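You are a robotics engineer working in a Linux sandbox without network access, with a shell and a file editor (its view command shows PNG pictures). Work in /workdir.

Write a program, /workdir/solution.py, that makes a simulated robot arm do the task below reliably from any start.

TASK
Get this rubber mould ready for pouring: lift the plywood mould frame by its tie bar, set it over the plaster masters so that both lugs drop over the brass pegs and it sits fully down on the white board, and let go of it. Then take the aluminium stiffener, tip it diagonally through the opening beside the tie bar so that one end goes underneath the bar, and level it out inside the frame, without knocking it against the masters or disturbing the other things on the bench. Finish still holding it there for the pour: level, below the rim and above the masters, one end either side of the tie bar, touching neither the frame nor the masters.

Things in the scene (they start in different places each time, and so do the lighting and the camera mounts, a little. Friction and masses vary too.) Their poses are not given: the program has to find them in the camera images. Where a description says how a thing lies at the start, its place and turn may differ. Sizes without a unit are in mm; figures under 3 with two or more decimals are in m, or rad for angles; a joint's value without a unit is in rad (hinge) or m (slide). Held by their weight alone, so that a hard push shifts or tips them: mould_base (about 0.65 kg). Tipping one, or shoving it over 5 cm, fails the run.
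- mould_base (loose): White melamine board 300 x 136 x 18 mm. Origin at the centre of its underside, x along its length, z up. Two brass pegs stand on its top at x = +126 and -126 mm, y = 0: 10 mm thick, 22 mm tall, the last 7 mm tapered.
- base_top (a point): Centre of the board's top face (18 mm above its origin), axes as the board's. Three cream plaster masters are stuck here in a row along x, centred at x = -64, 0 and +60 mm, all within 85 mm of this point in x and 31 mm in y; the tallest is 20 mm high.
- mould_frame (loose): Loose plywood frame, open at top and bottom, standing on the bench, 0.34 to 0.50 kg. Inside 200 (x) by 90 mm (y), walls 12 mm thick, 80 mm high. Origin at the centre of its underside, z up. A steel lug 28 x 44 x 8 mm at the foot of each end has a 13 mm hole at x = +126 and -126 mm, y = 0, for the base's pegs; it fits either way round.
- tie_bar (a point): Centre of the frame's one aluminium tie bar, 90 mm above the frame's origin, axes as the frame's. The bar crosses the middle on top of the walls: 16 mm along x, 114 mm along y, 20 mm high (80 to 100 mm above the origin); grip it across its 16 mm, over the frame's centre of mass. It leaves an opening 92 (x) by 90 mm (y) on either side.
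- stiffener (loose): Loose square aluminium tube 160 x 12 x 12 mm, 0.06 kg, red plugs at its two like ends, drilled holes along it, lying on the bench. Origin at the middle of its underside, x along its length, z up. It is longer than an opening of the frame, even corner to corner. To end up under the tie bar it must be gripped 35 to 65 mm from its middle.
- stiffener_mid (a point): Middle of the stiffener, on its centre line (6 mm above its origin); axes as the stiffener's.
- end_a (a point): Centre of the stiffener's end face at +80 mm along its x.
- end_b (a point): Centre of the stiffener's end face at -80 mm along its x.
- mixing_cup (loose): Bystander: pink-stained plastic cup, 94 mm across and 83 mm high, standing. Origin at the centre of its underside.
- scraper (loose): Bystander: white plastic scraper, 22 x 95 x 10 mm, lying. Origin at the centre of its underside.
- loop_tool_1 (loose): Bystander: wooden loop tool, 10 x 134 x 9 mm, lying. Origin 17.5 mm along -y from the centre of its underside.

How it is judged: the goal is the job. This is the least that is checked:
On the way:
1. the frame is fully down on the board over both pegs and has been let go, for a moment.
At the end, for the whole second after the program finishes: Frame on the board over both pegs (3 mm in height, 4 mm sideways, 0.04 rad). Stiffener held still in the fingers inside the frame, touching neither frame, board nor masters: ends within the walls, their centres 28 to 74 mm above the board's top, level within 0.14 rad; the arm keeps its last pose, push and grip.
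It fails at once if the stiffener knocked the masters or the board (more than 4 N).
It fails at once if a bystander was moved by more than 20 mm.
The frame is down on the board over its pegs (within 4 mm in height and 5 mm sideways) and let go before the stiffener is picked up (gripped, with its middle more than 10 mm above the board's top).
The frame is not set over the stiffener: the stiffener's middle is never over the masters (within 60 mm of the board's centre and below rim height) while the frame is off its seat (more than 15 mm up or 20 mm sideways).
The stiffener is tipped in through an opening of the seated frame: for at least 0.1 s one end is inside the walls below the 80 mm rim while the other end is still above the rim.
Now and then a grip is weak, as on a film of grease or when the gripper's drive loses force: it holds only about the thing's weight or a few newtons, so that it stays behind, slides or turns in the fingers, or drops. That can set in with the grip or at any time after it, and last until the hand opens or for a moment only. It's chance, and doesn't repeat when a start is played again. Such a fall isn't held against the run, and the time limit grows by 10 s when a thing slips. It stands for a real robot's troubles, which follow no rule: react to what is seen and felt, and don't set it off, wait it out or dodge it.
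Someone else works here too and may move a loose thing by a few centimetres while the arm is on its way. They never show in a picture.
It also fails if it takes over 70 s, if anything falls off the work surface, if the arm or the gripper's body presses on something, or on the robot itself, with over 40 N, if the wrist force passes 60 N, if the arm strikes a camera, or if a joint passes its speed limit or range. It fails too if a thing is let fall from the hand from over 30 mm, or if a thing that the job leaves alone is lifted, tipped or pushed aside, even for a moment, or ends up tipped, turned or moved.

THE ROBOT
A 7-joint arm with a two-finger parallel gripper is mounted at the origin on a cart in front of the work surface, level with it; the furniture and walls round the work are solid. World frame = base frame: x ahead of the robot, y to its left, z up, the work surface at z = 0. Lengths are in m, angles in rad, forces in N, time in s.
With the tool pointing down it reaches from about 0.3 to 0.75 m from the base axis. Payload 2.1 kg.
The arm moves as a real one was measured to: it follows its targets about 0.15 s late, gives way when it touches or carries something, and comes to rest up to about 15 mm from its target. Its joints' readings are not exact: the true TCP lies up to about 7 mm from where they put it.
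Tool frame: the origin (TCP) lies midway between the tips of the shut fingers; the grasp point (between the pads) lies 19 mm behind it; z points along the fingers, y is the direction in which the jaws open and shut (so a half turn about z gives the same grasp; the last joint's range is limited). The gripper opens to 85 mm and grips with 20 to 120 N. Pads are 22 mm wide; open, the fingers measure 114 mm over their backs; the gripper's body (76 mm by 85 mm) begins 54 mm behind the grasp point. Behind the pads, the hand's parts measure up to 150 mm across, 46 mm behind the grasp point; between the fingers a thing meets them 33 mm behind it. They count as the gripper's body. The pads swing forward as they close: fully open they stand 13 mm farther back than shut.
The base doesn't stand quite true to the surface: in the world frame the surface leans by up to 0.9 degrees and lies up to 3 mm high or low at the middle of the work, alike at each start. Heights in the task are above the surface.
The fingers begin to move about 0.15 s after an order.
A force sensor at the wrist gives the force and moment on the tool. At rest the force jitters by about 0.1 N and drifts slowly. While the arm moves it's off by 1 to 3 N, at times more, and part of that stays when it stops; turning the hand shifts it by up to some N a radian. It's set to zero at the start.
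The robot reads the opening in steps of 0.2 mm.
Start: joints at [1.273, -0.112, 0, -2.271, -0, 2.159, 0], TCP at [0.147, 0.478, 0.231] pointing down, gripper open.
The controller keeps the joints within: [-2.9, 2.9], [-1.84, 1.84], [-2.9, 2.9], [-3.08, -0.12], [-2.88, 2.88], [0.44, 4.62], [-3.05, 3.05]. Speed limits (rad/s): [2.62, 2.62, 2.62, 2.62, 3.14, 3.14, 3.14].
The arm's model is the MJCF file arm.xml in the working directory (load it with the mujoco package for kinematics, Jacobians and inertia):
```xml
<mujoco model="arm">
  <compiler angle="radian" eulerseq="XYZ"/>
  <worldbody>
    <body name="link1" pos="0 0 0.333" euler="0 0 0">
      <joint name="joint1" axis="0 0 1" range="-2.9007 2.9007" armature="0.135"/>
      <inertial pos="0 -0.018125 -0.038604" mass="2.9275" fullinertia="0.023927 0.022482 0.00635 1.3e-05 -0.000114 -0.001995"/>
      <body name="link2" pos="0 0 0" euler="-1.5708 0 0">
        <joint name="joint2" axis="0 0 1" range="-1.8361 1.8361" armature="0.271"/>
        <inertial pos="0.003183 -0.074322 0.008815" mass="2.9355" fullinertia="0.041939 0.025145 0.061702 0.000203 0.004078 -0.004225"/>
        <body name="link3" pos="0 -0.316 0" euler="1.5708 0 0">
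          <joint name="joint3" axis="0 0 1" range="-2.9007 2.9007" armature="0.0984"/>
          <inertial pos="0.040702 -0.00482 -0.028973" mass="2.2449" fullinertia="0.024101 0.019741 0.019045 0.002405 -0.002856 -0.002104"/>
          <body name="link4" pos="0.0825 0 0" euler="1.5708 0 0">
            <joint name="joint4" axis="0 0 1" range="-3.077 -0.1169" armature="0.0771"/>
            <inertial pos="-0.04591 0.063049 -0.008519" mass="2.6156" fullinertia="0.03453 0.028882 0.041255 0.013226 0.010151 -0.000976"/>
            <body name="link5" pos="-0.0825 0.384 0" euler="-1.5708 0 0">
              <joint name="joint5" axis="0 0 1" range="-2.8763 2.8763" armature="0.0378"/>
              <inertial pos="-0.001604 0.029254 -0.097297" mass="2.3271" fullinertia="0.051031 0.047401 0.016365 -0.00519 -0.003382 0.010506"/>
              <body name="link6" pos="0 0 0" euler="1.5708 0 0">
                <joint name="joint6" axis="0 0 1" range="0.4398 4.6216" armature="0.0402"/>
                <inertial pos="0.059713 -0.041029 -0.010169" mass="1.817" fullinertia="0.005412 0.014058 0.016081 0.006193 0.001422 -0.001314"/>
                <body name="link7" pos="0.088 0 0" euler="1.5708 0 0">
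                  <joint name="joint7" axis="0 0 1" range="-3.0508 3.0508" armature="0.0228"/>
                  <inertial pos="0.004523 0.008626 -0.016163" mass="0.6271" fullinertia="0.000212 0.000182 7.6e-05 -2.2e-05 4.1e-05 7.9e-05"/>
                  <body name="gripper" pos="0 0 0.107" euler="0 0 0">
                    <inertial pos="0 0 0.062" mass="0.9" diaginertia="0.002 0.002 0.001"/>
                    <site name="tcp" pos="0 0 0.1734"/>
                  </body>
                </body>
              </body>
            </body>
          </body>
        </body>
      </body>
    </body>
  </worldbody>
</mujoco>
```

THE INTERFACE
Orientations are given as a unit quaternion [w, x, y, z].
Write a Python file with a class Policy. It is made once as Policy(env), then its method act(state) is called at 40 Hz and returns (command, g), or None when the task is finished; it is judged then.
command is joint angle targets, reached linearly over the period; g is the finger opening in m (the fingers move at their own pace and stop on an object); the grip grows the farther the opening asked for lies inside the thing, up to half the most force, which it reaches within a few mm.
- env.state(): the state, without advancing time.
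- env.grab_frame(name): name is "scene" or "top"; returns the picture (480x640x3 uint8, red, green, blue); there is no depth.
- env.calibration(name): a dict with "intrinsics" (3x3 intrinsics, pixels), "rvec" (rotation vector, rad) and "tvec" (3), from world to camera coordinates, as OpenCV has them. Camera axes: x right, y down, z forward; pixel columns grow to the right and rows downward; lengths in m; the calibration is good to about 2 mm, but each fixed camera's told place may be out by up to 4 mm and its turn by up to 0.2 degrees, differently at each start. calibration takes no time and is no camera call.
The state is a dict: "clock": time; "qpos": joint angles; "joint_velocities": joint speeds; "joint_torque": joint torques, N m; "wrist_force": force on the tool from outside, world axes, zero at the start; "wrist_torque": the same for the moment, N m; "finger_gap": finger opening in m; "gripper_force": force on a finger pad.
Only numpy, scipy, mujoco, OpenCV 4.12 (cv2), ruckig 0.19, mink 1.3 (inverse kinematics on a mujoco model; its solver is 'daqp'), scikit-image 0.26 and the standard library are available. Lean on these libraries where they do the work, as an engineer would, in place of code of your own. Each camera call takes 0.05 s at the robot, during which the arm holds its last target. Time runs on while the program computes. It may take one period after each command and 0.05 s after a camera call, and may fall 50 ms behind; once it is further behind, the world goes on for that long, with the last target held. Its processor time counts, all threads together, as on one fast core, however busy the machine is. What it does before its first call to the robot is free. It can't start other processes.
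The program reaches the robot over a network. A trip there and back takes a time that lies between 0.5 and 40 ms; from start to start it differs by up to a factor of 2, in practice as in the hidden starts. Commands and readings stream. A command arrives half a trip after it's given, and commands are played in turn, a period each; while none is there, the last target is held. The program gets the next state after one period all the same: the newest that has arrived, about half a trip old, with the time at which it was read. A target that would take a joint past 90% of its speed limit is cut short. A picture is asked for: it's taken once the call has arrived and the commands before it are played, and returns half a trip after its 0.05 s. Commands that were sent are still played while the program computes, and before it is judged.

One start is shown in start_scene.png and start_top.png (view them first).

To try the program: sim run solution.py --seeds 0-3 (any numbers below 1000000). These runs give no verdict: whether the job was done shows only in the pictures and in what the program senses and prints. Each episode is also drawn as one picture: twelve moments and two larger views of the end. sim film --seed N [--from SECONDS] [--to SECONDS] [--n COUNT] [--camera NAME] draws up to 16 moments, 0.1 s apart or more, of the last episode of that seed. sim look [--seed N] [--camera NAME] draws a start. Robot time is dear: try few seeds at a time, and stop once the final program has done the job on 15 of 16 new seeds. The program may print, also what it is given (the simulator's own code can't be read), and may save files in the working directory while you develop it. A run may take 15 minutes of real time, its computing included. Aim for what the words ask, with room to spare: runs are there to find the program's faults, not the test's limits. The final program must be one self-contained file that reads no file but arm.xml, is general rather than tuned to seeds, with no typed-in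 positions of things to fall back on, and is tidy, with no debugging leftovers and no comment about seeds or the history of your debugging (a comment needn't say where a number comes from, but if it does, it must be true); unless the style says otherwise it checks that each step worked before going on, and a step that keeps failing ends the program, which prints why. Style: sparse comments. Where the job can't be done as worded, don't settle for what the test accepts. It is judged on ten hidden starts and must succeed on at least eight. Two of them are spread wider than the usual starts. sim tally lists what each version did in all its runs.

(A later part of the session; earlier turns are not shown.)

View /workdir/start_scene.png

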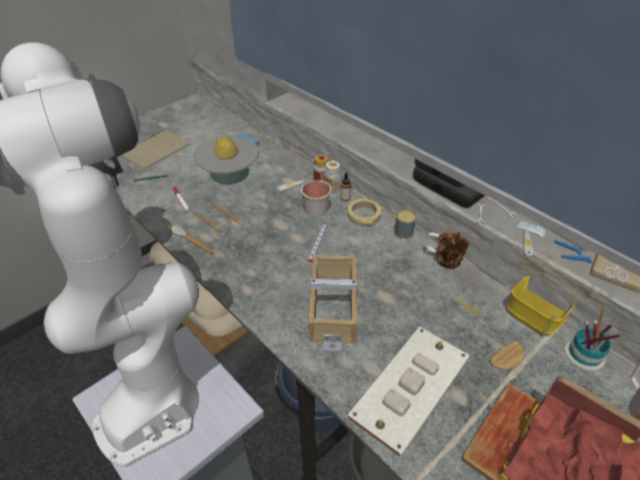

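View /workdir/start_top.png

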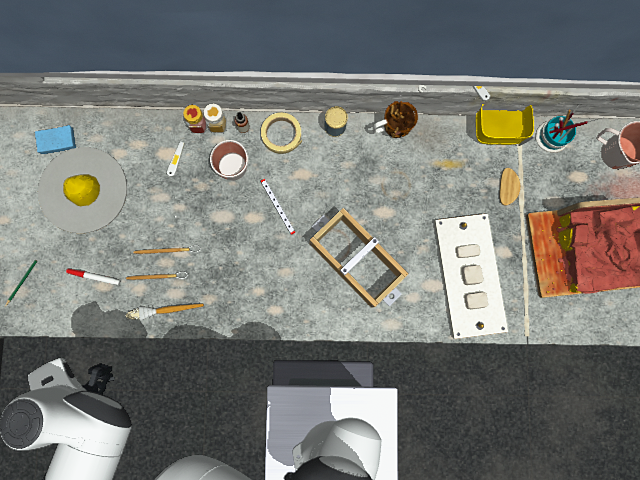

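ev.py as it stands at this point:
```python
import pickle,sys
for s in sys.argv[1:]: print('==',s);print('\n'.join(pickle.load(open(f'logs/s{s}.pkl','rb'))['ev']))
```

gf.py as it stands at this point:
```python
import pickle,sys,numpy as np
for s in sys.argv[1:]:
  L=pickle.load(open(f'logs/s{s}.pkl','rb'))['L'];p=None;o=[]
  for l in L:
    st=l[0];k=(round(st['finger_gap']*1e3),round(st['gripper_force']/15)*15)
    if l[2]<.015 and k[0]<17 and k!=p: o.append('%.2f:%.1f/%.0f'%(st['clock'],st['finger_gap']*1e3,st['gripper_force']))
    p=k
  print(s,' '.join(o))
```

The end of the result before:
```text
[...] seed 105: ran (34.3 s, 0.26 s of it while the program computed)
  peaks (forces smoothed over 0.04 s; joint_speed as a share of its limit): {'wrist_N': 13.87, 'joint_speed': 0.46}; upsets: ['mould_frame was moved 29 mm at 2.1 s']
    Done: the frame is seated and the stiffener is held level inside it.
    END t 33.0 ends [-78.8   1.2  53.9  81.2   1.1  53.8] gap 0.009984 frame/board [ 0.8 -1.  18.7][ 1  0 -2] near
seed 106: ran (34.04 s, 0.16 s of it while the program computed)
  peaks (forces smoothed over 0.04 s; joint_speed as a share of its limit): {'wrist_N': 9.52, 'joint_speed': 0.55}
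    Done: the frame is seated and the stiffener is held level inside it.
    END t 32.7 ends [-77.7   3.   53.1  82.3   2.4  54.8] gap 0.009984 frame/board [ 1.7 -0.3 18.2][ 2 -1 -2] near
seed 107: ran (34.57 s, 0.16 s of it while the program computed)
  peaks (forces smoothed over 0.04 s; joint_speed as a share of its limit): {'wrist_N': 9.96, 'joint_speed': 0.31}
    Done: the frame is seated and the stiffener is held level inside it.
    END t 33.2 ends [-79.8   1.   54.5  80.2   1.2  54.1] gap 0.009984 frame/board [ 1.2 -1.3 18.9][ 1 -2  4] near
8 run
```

```bash
cd /workdir; python ev.py 102 | cut -c1-150 | head -34; python gf.py 100 101 102 103 104 105 106 107; python ev.py 100 101 102 103 104 105 106 107 | grep -e seated -e stopped -e ==| cut -c1-90; cat p2_arm.py p3_task.py
```

```text
== 102
0.0 pick_frame
3.1   frame [24.4 -7.4 -0. ][-1 -2  0] 0.89
4.3   frame [-0.  0.  0.][ 0 -1  1] 0.91
5.6   frame [-0.1  0.  -0.1][0 0 0] 0.91
5.6 fingers
7.6   heldframe [-0.2 -1.5 -0.6][-14   2  17] 0.90 grip [-1.6  0.  72. ] z 72.4 Fz -3.4
7.6   board [ 0.1  0.1 -0.3][ 0 -2  0] 0.99 frame/board [-26.6 206.7  73. ][15 -7 74]
7.6 seat_frame
9.0 aim_frame
9.5   heldframe [-1.9 -1.9  0.2][-11  11   8] 0.90 grip [-3.5 -1.9 71.7] z 72.8 Fz -3.5
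9.5   board [-0.7  0.3  0.8][0 0 0] 0.93 frame/board [ 1.1  1.5 72.6][ 10 -11   9]
10.8   heldframe [ 0.7  0.2 -0.7][-3 -3 -1] 0.90 grip [-3.3 -1.2 72.4] z 49.1 Fz -3.7
10.8   board [ 0.2 -0.4 -0.2][0 0 1] 0.90 frame/board [ 0.9 -1.  49.1][ 1  2 -3]
12.4   stopped at [ 439.5 -320.2   91.4] [-1.9 -0.1  5.6]
12.5   heldframe [-0.2  0.   0.7][2 0 0] 0.90 grip [-3.3 -1.4 71.7] z 19.4 Fz 8.9
12.5 fingers
14.0 pick_tube
17.1   board [ 0.4 -0.  -0.3][ 0  0 -1] 0.98 frame/board [-0.3  0.  18.3][0 0 1]
17.1   seated? [ 0.4 -1.  18.3][ 0  1 -1] 0.97
18.8   stopped at [414.4 235.2  -0.4] [-1.5 -0.8  7.2]
19.5 fingers
20.0 insert_tube
20.0 bring_tube
21.0   heldtube [ 0.4 -2.7  0.7][0 1 1] score 3.0 tilt 0.00 off 49 stage None 
24.7   heldtube [-2.5 -3.8 -9.4][   0 -153   -2] score 1.9 tilt 0.15 off 52 stage None 
24.7   frame [-0.3 -0.2  0.4][-2  1 -2] 0.95
26.0   heldtube [-1.3 -0.8 10.5][  0 183   3] score 2.8 tilt 0.03 off 54 stage None 
26.0   frame [0.1 0.2 0.1][1 1 2] 0.94
27.2   heldtube [-0.8  0.2  0.6][ 0 -5  0] score 2.0 tilt 0.03 off 55 stage None 
27.2   frame [-0.1 -0.1  0. ][-1 -1 -1] 0.95
29.4   heldtube [ 0.3 -0.5 -0. ][0 0 0] score 1.0 tilt 0.03 off 55 stage 1.0 [-0.7  0.2  0.1][ 1  3 -2]
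29.4   frame [0.  0.  0.1][ 1  0 -1] 0.84
31.6   heldtube [ 1.4 -0.2 -1.1][  0 -10   2] score 1.9 tilt 0.02 off 53 stage 3.0 [ 2.8 -0.6 -1.7][ -3 -14  -1]
100 4.56:15.3/59 17.62:15.0/0 17.65:11.4/17 17.68:9.8/63
101 5.03:15.6/28 5.06:15.3/59 18.71:16.2/0 18.73:12.5/5 18.76:10.0/63
102 6.28:15.8/28 6.31:15.1/58 19.83:16.2/0 19.86:12.5/4 19.88:10.0/63
103 6.53:15.8/30 6.55:15.3/58 20.27:16.2/0 20.30:12.5/1 20.32:10.0/63
104 4.88:15.6/28 4.90:15.3/59 18.30:16.2/0 18.32:12.5/7 18.35:10.0/63
105 5.86:15.3/59 19.44:15.0/0 19.47:11.4/20 19.49:10.0/62
106 5.42:15.6/26 5.44:15.3/59 20.24:16.2/0 20.27:12.5/2 20.29:10.0/63
107 4.87:15.8/29 4.89:15.3/58 19.22:16.2/0 19.24:12.5/1 19.27:10.0/64
== 100
10.1   stopped at [ 451.6 -286.1   88.4] [-2.2  0.9  4.4]
15.1   seated? [-1.4  1.  18.1][ 0  1 -1] 0.88
16.6   stopped at [445.7 357.1   2.5] [-1.4 -1.4  6.2]
== 101
11.4   stopped at [518.9  79.9  89.6] [-2.3 -0.7  6.2]
16.2   seated? [ 0.4 -0.9 18.2][ 0 -1  0] 0.78
17.6   stopped at [485.  288.5   4.3] [-2.1 -1.6  5.5]
== 102
12.4   stopped at [ 439.5 -320.2   91.4] [-1.9 -0.1  5.6]
17.1   seated? [ 0.4 -1.  18.3][ 0  1 -1] 0.97
18.8   stopped at [414.4 235.2  -0.4] [-1.5 -0.8  7.2]
== 103
13.1   stopped at [ 588.2 -104.    90.1] [-3.3 -0.5  5.8]
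17.7   seated? [ 1.1 -2.  18.4][0 0 2] 0.87
19.2   stopped at [395.8 230.5   4.2] [-4.9 -2.8 12.5]
== 104
11.2   stopped at [ 600.8 -299.2   89.8] [-2.8 -0.1  5.7]
15.7   seated? [-0.8  1.4 18.1][ 0  0 -3] 0.84
17.2   stopped at [559.4 116.6   3.8] [-1.2 -0.6  4.6]
== 105
12.2   stopped at [ 570.1 -316.5   90.5] [-2.5 -0.1  5.2]
16.8   seated? [ 0.9 -1.  18.1][ 0  0 -5] 0.89
18.4   stopped at [466.  209.2   1.3] [-3.  -1.6  7.8]
== 106
12.1   stopped at [559.2  -4.1  90.4] [-1.8 -2.   5.7]
17.8   seated? [ 1.7 -0.6 18.2][ 0  0 -1] 0.97
19.2   stopped at [562.9 333.3   4.2] [-2.4 -1.4  6.5]
== 107
11.5   stopped at [ 443.2 -362.3   88.1] [-2.2  0.8  4.6]
16.7   seated? [ 1.1 -1.5 18.2][0 0 3] 0.95
18.1   stopped at [543.  249.4   4.7] [-2.9 -0.6  9.1]


# ---------------------------------------------------------------- arm

JOINT_STIFFNESS = np.array([40, 30, 50, 25, 35, 25, 10.0])
JOINT_DAMPING = np.array([5, 6, 5, 5.5, 4, 2, 1.0])
TOOL_STIFFNESS = np.array([600, 600, 600, 13, 13, 13.0])
TOOL_DAMPING = np.array([37, 37, 37, 2, 2, 2.0])
FRICTION = np.array([0.7, 0.8, 0.65, 0.75, 0.8, 0.75, 0.45])
TRIM_RATE = np.array([1.0, 1.3, 0.9, 1.0, 0.7, 0.9, 0.4])
TRIM_LIMIT = np.array([1.0, 2.2, 1.0, 1.6, 0.8, 1.0, 0.4])
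DELAY_STEPS = 4
# The arm's outline, as capsules in body axes: body, from, to, radius (mm).
CAPSULES = [
    ("link1", (0, 0, -300), (0, 0, 0), 80), ("link2", (0, 0, -70), (0, 0, 70), 70),
    ("link3", (0, 0, -300), (0, 0, -60), 70), ("link4", (0, 0, -60), (0, 0, 60), 70),
    ("link4", (0, 0, 0), (-82, 100, 0), 68), ("link5", (0, 0, -270), (0, 10, -200), 62),
    ("link5", (0, 70, -170), (0, 88, 0), 42), ("link5", (0, 75, 0), (0, -5, 0), 56),
    ("link7", (0, 0, -45), (0, 0, 80), 52), ("gripper", (0, 0, 0), (0, 0, 62), 44),
    ("link7", (58, 22, 85), (22, 58, 85), 30), ("link7", (68, 36, 85), (36, 68, 85), 24),
    ("gripper", (0, -52, 82), (0, 52, 82), 22), ("gripper", (0, -28, 115), (0, 28, 115), 22)]


class Arm:
    """Kinematics, and a servo that offsets the joint targets against lag, friction and load."""

    def __init__(self):
        self.model = mujoco.MjModel.from_xml_path("arm.xml")
        self.data = mujoco.MjData(self.model)
        self.config = mink.Configuration(self.model)
        self.reach = mink.FrameTask("tcp", "site", 1.0, 0.5, lm_damping=1e-4)
        self.posture = mink.PostureTask(self.model, [0, 0, 0.02, 0, 0, 0, 0])
        self.limits = [mink.ConfigurationLimit(self.model, min_distance_from_limits=0.08)]
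        self.base = np.eye(4)
        self.payload = 0.0
        self.yielding = False
        self.history = deque(maxlen=DELAY_STEPS + 1)
        self.trim, self.lean = np.zeros(7), np.zeros(7)

    def halt(self, q):
        self.history.extend([q.copy()] * self.history.maxlen)
        self.q = q.copy()

    def forward(self, q):
        self.data.qpos[:] = q
        mujoco.mj_kinematics(self.model, self.data)
        T = pose(self.data.site_xpos[0])
        T[:3, :3] = self.data.site_xmat[0].reshape(3, 3)
        return self.base @ T

    def spheres(self, q, gap):
        self.forward(q)
        fingers = [("gripper", (0, s * (gap / MM / 2 + 14), 125), (0, s * (gap / MM / 2 + 5), 165), 13) for s in (-1, 1)]
        rows = []
        for name, a, b, radius in CAPSULES + fingers:
            body = self.data.body(name)
            local = np.linspace(a, b, int(1.5 * norm(np.subtract(a, b)) / radius) + 2) * MM
            centres = apply(self.base, local @ body.xmat.reshape(3, 3).T + body.xpos)
            rows.append(np.c_[centres, np.full(len(centres), radius * MM)])
        return np.vstack(rows)

    def inverse(self, T, q, iterations=2):
        self.config.update(q)
        self.reach.set_target(mink.SE3.from_matrix(inv(self.base) @ T))
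        for _ in range(iterations):
            self.posture.set_target(self.config.q * (1, 1, 0.95, 1, 1, 1, 1))
            step = mink.solve_ik(self.config, [self.reach, self.posture], 1.0, "daqp", 1e-7, limits=self.limits)
            self.config.integrate_inplace(step * min(1, 0.4 / (np.abs(step).max() + 1e-9)), 1.0)
        return self.config.q

    def command(self, measured):
        """The joint target that brings the arm to self.q."""
        h = self.history
        h.append(self.q.copy())
        speed, acceleration = (h[-1] - h[-2]) / DT, (h[-1] - 2 * h[-2] + h[-3]) / DT ** 2
        self.forward(measured)
        mujoco.mj_comPos(self.model, self.data)
        mujoco.mj_crb(self.model, self.data)
        J, J_tip, inertial = np.zeros((6, 7)), np.zeros((3, 7)), np.zeros(7)
        mujoco.mj_jacBodyCom(self.model, self.data, J[:3], J[3:], self.model.nbody - 1)
        mujoco.mj_jacSite(self.model, self.data, J_tip, None, 0)
        mujoco.mj_mulM(self.model, self.data, inertial, np.clip(acceleration, -4, 4))
        K = np.diag(JOINT_STIFFNESS) + J.T * TOOL_STIFFNESS @ J
        D = np.diag(JOINT_DAMPING) + J.T * TOOL_DAMPING @ J

        error = np.zeros(7) if self.yielding else h[0] - measured
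        slow = np.exp(-np.abs(speed).max() / 0.12)
        self.trim += DT * slow * TRIM_RATE * np.clip(error / 0.002, -1.5, 1.5)
        self.trim = np.clip(self.trim, -TRIM_LIMIT, TRIM_LIMIT)
        lean = np.clip(speed / 0.01 + error / 0.0015, -1, 1)
        self.lean += 0.5 * (lean - self.lean)
        torque = inertial + D @ speed + 0.85 * FRICTION * self.lean + self.trim + J_tip[2] * self.payload
        return self.q + np.linalg.solve(K, torque)


# ---------------------------------------------------------------- paths and grasps

DOWN = pose(rotvec=(np.pi, 0, 0))
TRAVEL_HEIGHT = 0.16
BAR_GRASP = planar(0, 0, 71 * MM, np.pi / 2) @ DOWN
FRAME_WEIGHT = 4.1
FRAME_CARRY_HEIGHT = 72 * MM
FRAME_AIM_HEIGHT = 50 * MM
TUBE_GRIP = np.array([50 * MM, 0, 0])
TUBE_GRASP = pose(TUBE_GRIP - 4 * MM * UP) @ DOWN
TUBE_CARRY_HEIGHT = 0.22
LEAD_LENGTH = 130 * MM
MAX_DROOP = 0.28
FIRM_GRIP = 30
MAX_SETBACKS = 5
TUBE_ENDS = np.array([(-80, 0, 0), (80, 0, 0)]) * MM
# The tube's way in through the frame's opening at +x: its leading end's x and z (mm), and its slope.
WAY_IN = PchipInterpolator(range(7), [(46, 104, 0.49), (32, 68, 0.49), (-15, 50, 0.42), (-50, 43, 0.35),
                                      (-68, 42, 0.27), (-78, 48, 0.11), (-80, 54, 0.0)])
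LAST_STAGE = 6
CHECK_STAGES = (0, 1, 3, 4.5, LAST_STAGE)


def azimuth(T):
    return np.arctan2(T[1, 3], T[0, 3])


def wrist_angle(T):
    """Roughly the last joint's angle for a hand that points down."""
    return (azimuth(T) - yaw_of(T) + np.pi) % (2 * np.pi) - np.pi


def sweep(A, B):
    """A path for the hand, and its length: round the base, turning the way the last joint allows."""
    a, b = (np.array([np.hypot(T[0, 3], T[1, 3]), azimuth(T), T[2, 3]]) for T in (A, B))
    turn = b[1] - a[1] - wrist_angle(B) + wrist_angle(A)
    rest = rotvec_of(inv(planar(0, 0, 0, turn) @ A) @ B)

    def path(u):
        radius, angle, z = a + u * (b - a)
        T = planar(0, 0, 0, turn * u) @ A @ pose(rotvec=rest * u)
        T[:3, 3] = radius * np.cos(angle), radius * np.sin(angle), z
        return T

    return path, max(norm((b - a) * (1, (a[0] + b[0]) / 2, 1)), 0.24 * abs(turn), 0.3 * norm(rest))


def frame_route(A, B):
    """A path for the frame, and its length: it swings towards the robot, not outwards, as it turns."""
    corners = np.array([(112, 57, 0), (112, -57, 0), (140, 22, 0), (140, -22, 0)]) * MM
    outward = np.array([(np.cos(a), np.sin(a), 0) for a in (-0.9, 0, 0.9)])
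    turn, shift = rotvec_of(inv(A) @ B), B[:3, 3] - A[:3, 3]

    def straight(u):
        return pose(u * shift) @ A @ pose(rotvec=u * turn)

    def extent(T):
        return (apply(T, np.vstack([corners, -corners])) @ outward.T).max(axis=0)

    def bow(u):
        return 4 * u * (1 - u)

    limit = np.maximum(extent(A), extent(B)) + 5 * MM
    depth = max(((extent(straight(u)) - limit) / outward[:, 0]).max() / bow(u) for u in np.linspace(0.1, 0.9, 9))
    depth = np.clip(depth, 0, 0.07)
    return (lambda u: pose((-depth * bow(u), 0, 0)) @ straight(u)), max(norm(shift) + depth, 0.22 * norm(turn))


def way_in(stage):
    x, z, slope = WAY_IN(stage)
    return pose((x * MM, 0, z * MM), (0, -slope, 0)) @ pose((80 * MM, 0, 0))


def hand_outline(gap):
    """Points on the outside of the gripper, in the tool's axes."""
    half = gap / MM / 2
    rings = [(11, half + 8, 0), (13, half + 14, 20), (14, half + 18, 35), (19, half + 32, 48),
             (19, half / 2 + 48, 65), (38, half / 3 + 60, 85), (45, 45, 140)]
    return MM * np.array([(x * i, y * j, -back) for x, y, back in rings
                          for i, j in product((-1, 0, 1), (-1, -0.6, 0.6, 1))])


# ---------------------------------------------------------------- the job

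class Setback(Exception):
    """A step that did not work."""


class WeakGrip(Setback):
    """The force on the pads has fallen while the tube is held."""


class Policy:
    def __init__(self, env):
        self.arm = Arm()
        self.env = env
        self.cameras = {name: Camera(env.calibration(name)) for name in ("top", "scene")}
        self.state = env.state()
        self.arm.halt(self.state["qpos"])
        self.forces = deque(maxlen=3)
        self.opening = 0.085
        self.holding = None
        self.stage = None
        self.hand_error = np.zeros(3)
        self.setbacks = 0
        self.recovering = False
        self.steps = self.job()

    def act(self, state):
        self.state = state
        self.forces.append(state["wrist_force"])
        try:
            next(self.steps)
        except StopIteration:
            return None
        except Setback as setback:
            print(f"Giving up: {setback}")
            return None
        return self.arm.command(state["qpos"]), self.opening

    def job(self):
        self.survey()
        while True:
            try:
                if not self.holding:
                    if not self.seated():
                        yield from self.pick_frame()
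                        yield from self.seat_frame()
                    yield from self.pick_tube()
                yield from self.insert_tube()
                print("Done: the frame is seated and the stiffener is held level inside it.")
                return
            except Setback as setback:
                self.setbacks += 1
                if self.setbacks > MAX_SETBACKS:
                    raise
                print(f"Setback: {setback}")
                yield from self.recover(setback)

    # ---- moving and feeling

    def hand(self):
        return self.arm.forward(self.state["qpos"])

    def force(self):
        return np.mean(self.forces, axis=0)

    def pushed(self, limit):
        rest = self.force()
        return lambda: norm(self.force() - rest) > limit

    def halt(self):
        self.arm.halt(self.state["qpos"])
        self.target = self.hand()

    def weak_grip(self):
        return self.state["gripper_force"] < FIRM_GRIP

    def tick(self):
        yield
        if self.holding and self.state["finger_gap"] < 5 * MM:
            self.halt()
            self.holding, self.arm.payload = None, 0
            raise Setback("what was held slipped out of the fingers")
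        if self.holding is TUBE and self.weak_grip() and not self.recovering:
            self.halt()
            raise WeakGrip("the grip on the stiffener has weakened")

    def wait(self, seconds):
        for _ in range(round(seconds / DT)):
            yield from self.tick()

    def follow(self, path, length, speed, stop=None):
        """Move the hand along path(0..1). Returns True if stop() ended the move early."""
        if length < 0.2 * MM:
            return False
        motion, timing = ruckig.InputParameter(1), ruckig.Trajectory(1)
        motion.target_position = [length]
        motion.max_velocity, motion.max_acceleration, motion.max_jerk = [speed], [0.9], [6.0]
        ruckig.Ruckig(1).calculate(motion, timing)
        for t in np.arange(DT, timing.duration + (DELAY_STEPS + 1) * DT, DT):
            self.target = path(np.clip(timing.at_time(min(t, timing.duration))[0][0] / length, 0, 1))
            self.arm.q = self.arm.inverse(self.target, self.arm.q)
< truncated lines 353-511 >
...the tube sits in the fingers. Returns False if it should be in view but is not."""
        hand = self.hand()
        guess = hand @ self.grip
        slips = np.array([(0, 0), *product(np.arange(-1.8, 0.4, 0.04), np.arange(-24, 25, 8) * MM)])
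        poses = [turned_about(guess, TUBE_GRIP, (0, pitch, 0)) @ pose((slide, 0, 0)) for pitch, slide in slips]
        score = self.plug_score(poses) - np.abs(slips) @ (0.1, 8)
        score[0] += 0.3
        if score.max() < 0.2 and self.plug_in_view(guess):
            return False
        best = poses[score.argmax()]
        evidence = [view.match_plugs(best, 5) for view in self.views]
        self.tube, _ = refine(self.views, evidence, best, TUBE_HELD, np.zeros(6), lambda r: 0.7 * r)
        self.grip = inv(hand) @ self.tube
        self.hand_error = hand[:3, 1] * apply(self.grip, TUBE_GRIP)[1]
        return True

    # ---- the frame

    def pick_frame(self):
        self.frame = min((self.frame, self.frame @ HALF_TURN), key=lambda F: max(
            abs(wrist_angle(F @ BAR_GRASP)), abs(wrist_angle(facing_like(self.board, F) @ BAR_GRASP))))
        self.opening = 0.06
        yield from self.move_freely(self.frame @ raised(BAR_GRASP, 0.06))
        for height in (0.045, 0):
            for _ in range(3):
                yield from self.settle()
                self.look()
                before = self.frame
                self.find_frame()
                if distance(before, self.frame) < 6 * MM:
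                    break
                yield from self.move_freely(self.frame @ raised(BAR_GRASP, height), 0.2, 8)
            if height:
                yield from self.move_freely(self.frame @ BAR_GRASP, 0.12, 8)
        gap = yield from self.fingers(0)
        if not 12 * MM < gap < 19 * MM:
            raise Setback("the fingers did not close on the tie bar")
        self.halt()
        self.grip = inv(self.hand()) @ self.frame
        self.holding, self.arm.payload, self.frame_place = FRAME, FRAME_WEIGHT, self.frame
        lifted = levelled(self.frame, max(FRAME_CARRY_HEIGHT, self.frame[2, 3] + 0.04))
        yield from self.move_freely(lifted @ inv(self.grip), 0.15, 22)
        yield from self.settle()
        self.look()
        self.track_held_frame()
        if self.weak_grip():
            raise Setback("the grip on the frame is weak")
        self.find_board()

    def aim_frame(self, offset):
        """Bring the lugs over the pegs by sight. Returns the frame's seat."""
        for attempt in range(5):
            yield from self.settle(1.5 * MM, 0.5)
            self.look()
            self.track_held_frame()
            self.find_board()
            seat = pose((*offset, BOARD_TOP)) @ facing_like(self.board, self.frame)
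            error = distance(at_height(seat, self.frame[2, 3]), self.frame)
            if attempt and error < (2.5 + attempt / 2) * MM and self.frame[2, 3] < FRAME_AIM_HEIGHT + 5 * MM:
                return seat
            height = FRAME_AIM_HEIGHT if error < 15 * MM else max(self.frame[2, 3], FRAME_AIM_HEIGHT + 5 * MM)
            yield from self.move_freely(at_height(seat, height) @ inv(self.grip), 0.15, 8)
        raise Setback("the frame would not line up over the pegs")

    def seat_frame(self):
        above = at_height(facing_like(self.board, self.frame), FRAME_CARRY_HEIGHT)
        route, length = frame_route(self.target @ self.grip, above)
        if (yield from self.follow(lambda u: route(u) @ inv(self.grip), length, 0.3, self.pushed(9))):
            raise Setback("the frame met something on its way")
        for offset in np.array([(0, 0), (2.5, 2), (-2.5, -2), (-2, 2.5), (2, -2.5)]) * MM:
            seat = yield from self.aim_frame(offset)
            rest = self.force()[2]
            yield from self.move(raised(seat, -12 * MM) @ inv(self.grip), 0.03, lambda: self.force()[2] - rest > 9)
            self.arm.yielding = True
            yield from self.wait(0.1)
            self.look()
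            self.arm.yielding = False
            self.track_held_frame()
            if self.frame[2, 3] < BOARD_TOP + 6 * MM:
                break
            yield from self.move(at_height(self.frame, FRAME_AIM_HEIGHT + 4 * MM) @ inv(self.grip), 0.1)
        else:
            raise Setback("the lugs would not drop over the pegs")
        yield from self.fingers(0.04)
        yield from self.move(raised(self.target, 0.075))
        self.frame = seat

    def put_frame_back(self):
        hand = self.frame_place @ BAR_GRASP
        height = raised(hand, FRAME_CARRY_HEIGHT)[2, 3]
        yield from self.rise(height + 0.02)
        yield from self.move(at_height(hand, self.target[2, 3]), 0.25)
        rest = self.force()[2]
        yield from self.move(raised(hand, -10 * MM), 0.06, lambda: self.force()[2] - rest > 10)

    # ---- the stiffener

    def plan_tube_grasp(self):
        """Choose the end to grip, the way round for the hand and the opening to go in by."""
        outline, top = hand_outline(self.opening), self.first_top_view
        inside = self.tube_inside()

        def cost(option):
            tube, grasp, frame = option
            hand = tube @ grasp
            wrist = abs(wrist_angle(hand)), abs(wrist_angle(frame @ way_in(LAST_STAGE) @ grasp))
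            points = apply(hand, outline)
            colours = read(top.rgb, top.camera.project(points * (1, 1, 0))[None])[0]
            clutter = np.mean((np.ptp(colours, axis=1) > 60) * np.where(points[:, 2] < 0.04, 1, 0.3))
            crowded = max(0, 1 - clearance(points, self.mould()) / (20 * MM))
            far_opening = frame[0, 0] > 0
            out_of_reach = norm((frame @ way_in(0) @ grasp)[:2, 3]) > 0.79
            wrong_opening = inside and tube[:3, 0] @ frame[:3, 0] < 0
            return (100 * (max(wrist) > 2.75) + 50 * wrong_opening + 20 * out_of_reach + 10 * crowded
                    + 15 * clutter + 3 * far_opening + 0.3 * sum(wrist) - 20 * tube[2, 0])

        self.tube, self.grasp, self.frame = min(product(
            (self.tube, self.tube @ HALF_TURN), (TUBE_GRASP, TUBE_GRASP @ HALF_TURN),
            (self.frame, self.frame @ HALF_TURN)), key=cost)

    def tube_inside(self):
        ends = apply(inv(self.frame) @ self.tube, TUBE_ENDS)
        return (np.abs(ends) < (0.1, 0.045, RIM)).all(axis=1).any()

    def check_tube_lying(self):
        """Make sure the tube still lies where it was seen. Returns how far it has been moved."""
        before = self.tube
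        if self.plug_score([before])[0] > 0.6:
            return 0
        guesses = [T for view in self.views for T in level_tubes(view, 6 * MM)]
        guesses = [facing_like(T, before) for T in guesses if norm(T[:3, 3] - before[:3, 3]) < 0.08]
        if not guesses and not self.plug_in_view(before) and self.setbacks:
            return 0
        T, support = best_fit(self.views, TUBE, guesses, RESTING, self.mould())
        if support < 0.4:
            raise Setback("the stiffener is no longer where it was seen")
        self.tube = T
        return distance(before, T)

    def lower_to_bench(self):
        hover = self.tube @ raised(self.grasp, 0.04)
        yield from self.move_freely(at_height(hover, TRAVEL_HEIGHT))
        yield from self.move_freely(hover, 0.2, 8)
        yield from self.settle()
        self.look()
        self.check_seated()
        if self.check_tube_lying() > 3 * MM:
            yield from self.move_freely(self.tube @ raised(self.grasp, 0.03), 0.2, 8)
        yield from self.move_freely(self.tube @ raised(self.grasp, 18 * MM), 0.1, 8)
        if not (yield from self.move(self.tube @ raised(self.grasp, -20 * MM), 0.03, self.pushed(4))):
            raise Setback("the fingers did not find the bench")
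        yield from self.move(raised(self.target, 4 * MM))
        self.tube_place = self.tube

    def lower_to_mould(self):
        """Feel the way down to a tube that has come to lie on or in the mould."""
        goal = self.tube @ self.grasp
        if self.tube_inside():
            aside = (inv(self.frame) @ goal)[1, 3]
            goal = pose(self.frame[:3, 1] * -np.clip(aside, -3 * MM, 3 * MM)) @ goal
        goal = pose(-self.hand_error) @ goal
        hover = goal @ pose((0, 0, -max(0.04, 0.135 - goal[2, 3])))
        yield from self.move_freely(at_height(hover, max(TRAVEL_HEIGHT + 0.03, hover[2, 3])))
        yield from self.move_freely(hover, 0.2, 8)
        yield from self.move(goal, 0.04, self.pushed(5))
        if norm(self.target[:3, 3] - goal[:3, 3]) > 8 * MM:
            raise Setback("the stiffener lies where the fingers can't get at it")

    def pick_tube(self):
        on_bench = self.tube[2, 3] < 10 * MM
        deep = self.tube_inside() and self.tube[2, 3] < BOARD_TOP + 40 * MM
        self.opening = 0.042 if on_bench else 0.02 if deep else 0.03
        self.plan_tube_grasp()
        yield from self.lower_to_bench() if on_bench else self.lower_to_mould()
        yield from self.settle()
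        gap = yield from self.fingers(0)
        if not 7 * MM < gap < 15 * MM:
            raise Setback("the fingers did not close on the stiffener")
        # The jaws centre and square the tube; along it and in depth it stays where it lay.
        offset = inv(self.tube @ self.grasp) @ self.hand()
        self.grip = pose((-offset[0, 3], 0, -offset[2, 3])) @ inv(self.grasp)
        self.holding = TUBE
        self.halt()
        if self.tube_inside():
            grip = apply(inv(self.frame) @ self.tube, TUBE_GRIP)
            self.stage = min(np.linspace(0, LAST_STAGE, 25), key=lambda s: norm(apply(way_in(s), TUBE_GRIP) - grip))
            yield from self.move(raised(self.target, 6 * MM), 0.05)

    def hand_for(self, stage):
        return self.frame @ way_in(stage) @ inv(self.grip)

    def slide_tube(self, end, stop=None):
        start = self.stage

        def path(u):
            self.stage = start + u * (end - start)
            return self.hand_for(self.stage)

        return (yield from self.follow(path, 0.04 * abs(end - start), 0.06, stop))

    def check_tube(self, droop=MAX_DROOP):
        yield from self.settle()
        self.look()
        if not self.track_held_tube():
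            raise Setback("the stiffener is not where the hand should have it")
        if tilt_of(self.grip) > droop or not 33 * MM < inv(self.grip)[0, 3] < 70 * MM:
            raise Setback("the stiffener has slipped in the fingers")

    def bring_tube(self):
        """Carry the tube to the start of its way in."""
        if self.target[2, 3] < 0.03:
            yield from self.move_freely(at_height(self.target, 0.043), 0.15, 8)
            yield from self.check_tube(droop=0.15)
        yield from self.rise(TUBE_CARRY_HEIGHT)
        for _ in range(3):
            yield from self.move_freely(raised(self.hand_for(0), 0.045), 0.45, 9)
            yield from self.check_tube()
            self.find_frame()
            if distance(self.target, raised(self.hand_for(0), 0.045)) < 0.02:
                break
        yield from self.move_freely(self.hand_for(0), 0.15, 5)
        self.stage = 0

    def disturbed(self):
        """A test for a touch, or for the tube shifting between the fingers."""
        touched, gap = self.pushed(3), self.state["finger_gap"]
        return lambda: touched() or abs(self.state["finger_gap"] - gap) > 0.6 * MM

    def insert_tube(self):
        if self.stage is None:
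            yield from self.bring_tube()
        for _ in range(9):
            stage = next((s for s in CHECK_STAGES if s > self.stage + 0.01), LAST_STAGE)
            yield from self.move(self.hand_for(self.stage), 0.05, self.disturbed())
            if (yield from self.slide_tube(stage, self.disturbed())):
                yield from self.move(self.hand_for(max(self.stage - 0.3, 0)), 0.05)
                self.stage = max(self.stage - 0.3, 0)
            yield from self.check_tube()
            if self.stage < 2:
                self.find_frame()
            if self.stage > LAST_STAGE - 0.01 and self.tube_in_place():
                self.arm.yielding = True
                yield from self.wait(0.1)
                return
        raise Setback("the stiffener would not go in")

    def tube_in_place(self):
        self.find_frame()
        wanted = apply(self.frame @ way_in(LAST_STAGE), TUBE_ENDS)
        return norm(apply(self.tube, TUBE_ENDS) - wanted, axis=1).max() < 7 * MM

    def droop(self):
        """How far the tube's long end has sunk in the fingers; one that can't be seen is taken to hang."""
        self.look()
        if not self.track_held_tube():
            return 1.2
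        return np.clip(np.arctan2(-self.grip[2, 0], abs(self.grip[0, 0])), 0, 1.35)

    def put_tube_back(self):
        if self.stage is not None:
            grip = self.grip
            if self.droop() > 0.5:
                self.grip = grip
            yield from self.move(self.hand_for(self.stage), 0.06)
            yield from self.slide_tube(0, self.pushed(10))
        place = self.tube_place @ self.grasp
        away = norm(self.target[:2, 3] - place[:2, 3]) > 0.02
        if away:
            yield from self.rise(TUBE_CARRY_HEIGHT + 0.04)
            yield from self.move(at_height(place, self.target[2, 3]), 0.4)
        start = min(self.droop() + self.weak_grip(), np.arcsin(min(self.target[2, 3] / LEAD_LENGTH, 0.97)))

        def lowering(u):
            """The hand swings about the long end, which comes to rest where it lay before."""
            angle = start + u * (0.04 - start)
            return pose(self.tube_place[:3, :3] @ (np.cos(angle) - 1, 0, np.sin(angle)) * LEAD_LENGTH) @ place

        yield from self.move(lowering(0), 0.25, self.pushed(10))
        yield from self.follow(lowering, LEAD_LENGTH * abs(start - 0.04), 0.15, self.pushed(25))

    # ---- starting over

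    def recover(self, setback):
        """Unless the hold proves sound: set the thing down, draw back and find everything anew."""
        self.recovering, self.arm.yielding = True, False
        try:
            if isinstance(setback, WeakGrip):
                yield from self.wait(DELAY_STEPS * DT)
                yield from self.check_tube()
                if not self.weak_grip():
                    self.recovering = False
                    return
        except Setback as further:
            print(f"Setback: {further}")
        try:
            if self.holding:
                yield from self.put_frame_back() if self.holding is FRAME else self.put_tube_back()
        except Setback as further:
            print(f"Setback: {further}")
        self.stage, self.recovering = None, False
        yield from self.fingers(max(self.opening, self.state["finger_gap"] + 0.015))
        yield from self.rise(TRAVEL_HEIGHT + 0.03)
        yield from self.move(self.lookout, 0.55)
        self.look()
        try:
            self.check_seated()
        except Setback:
            self.find_frame_anywhere()
            self.find_board()
        self.find_tube_anywhere()
```

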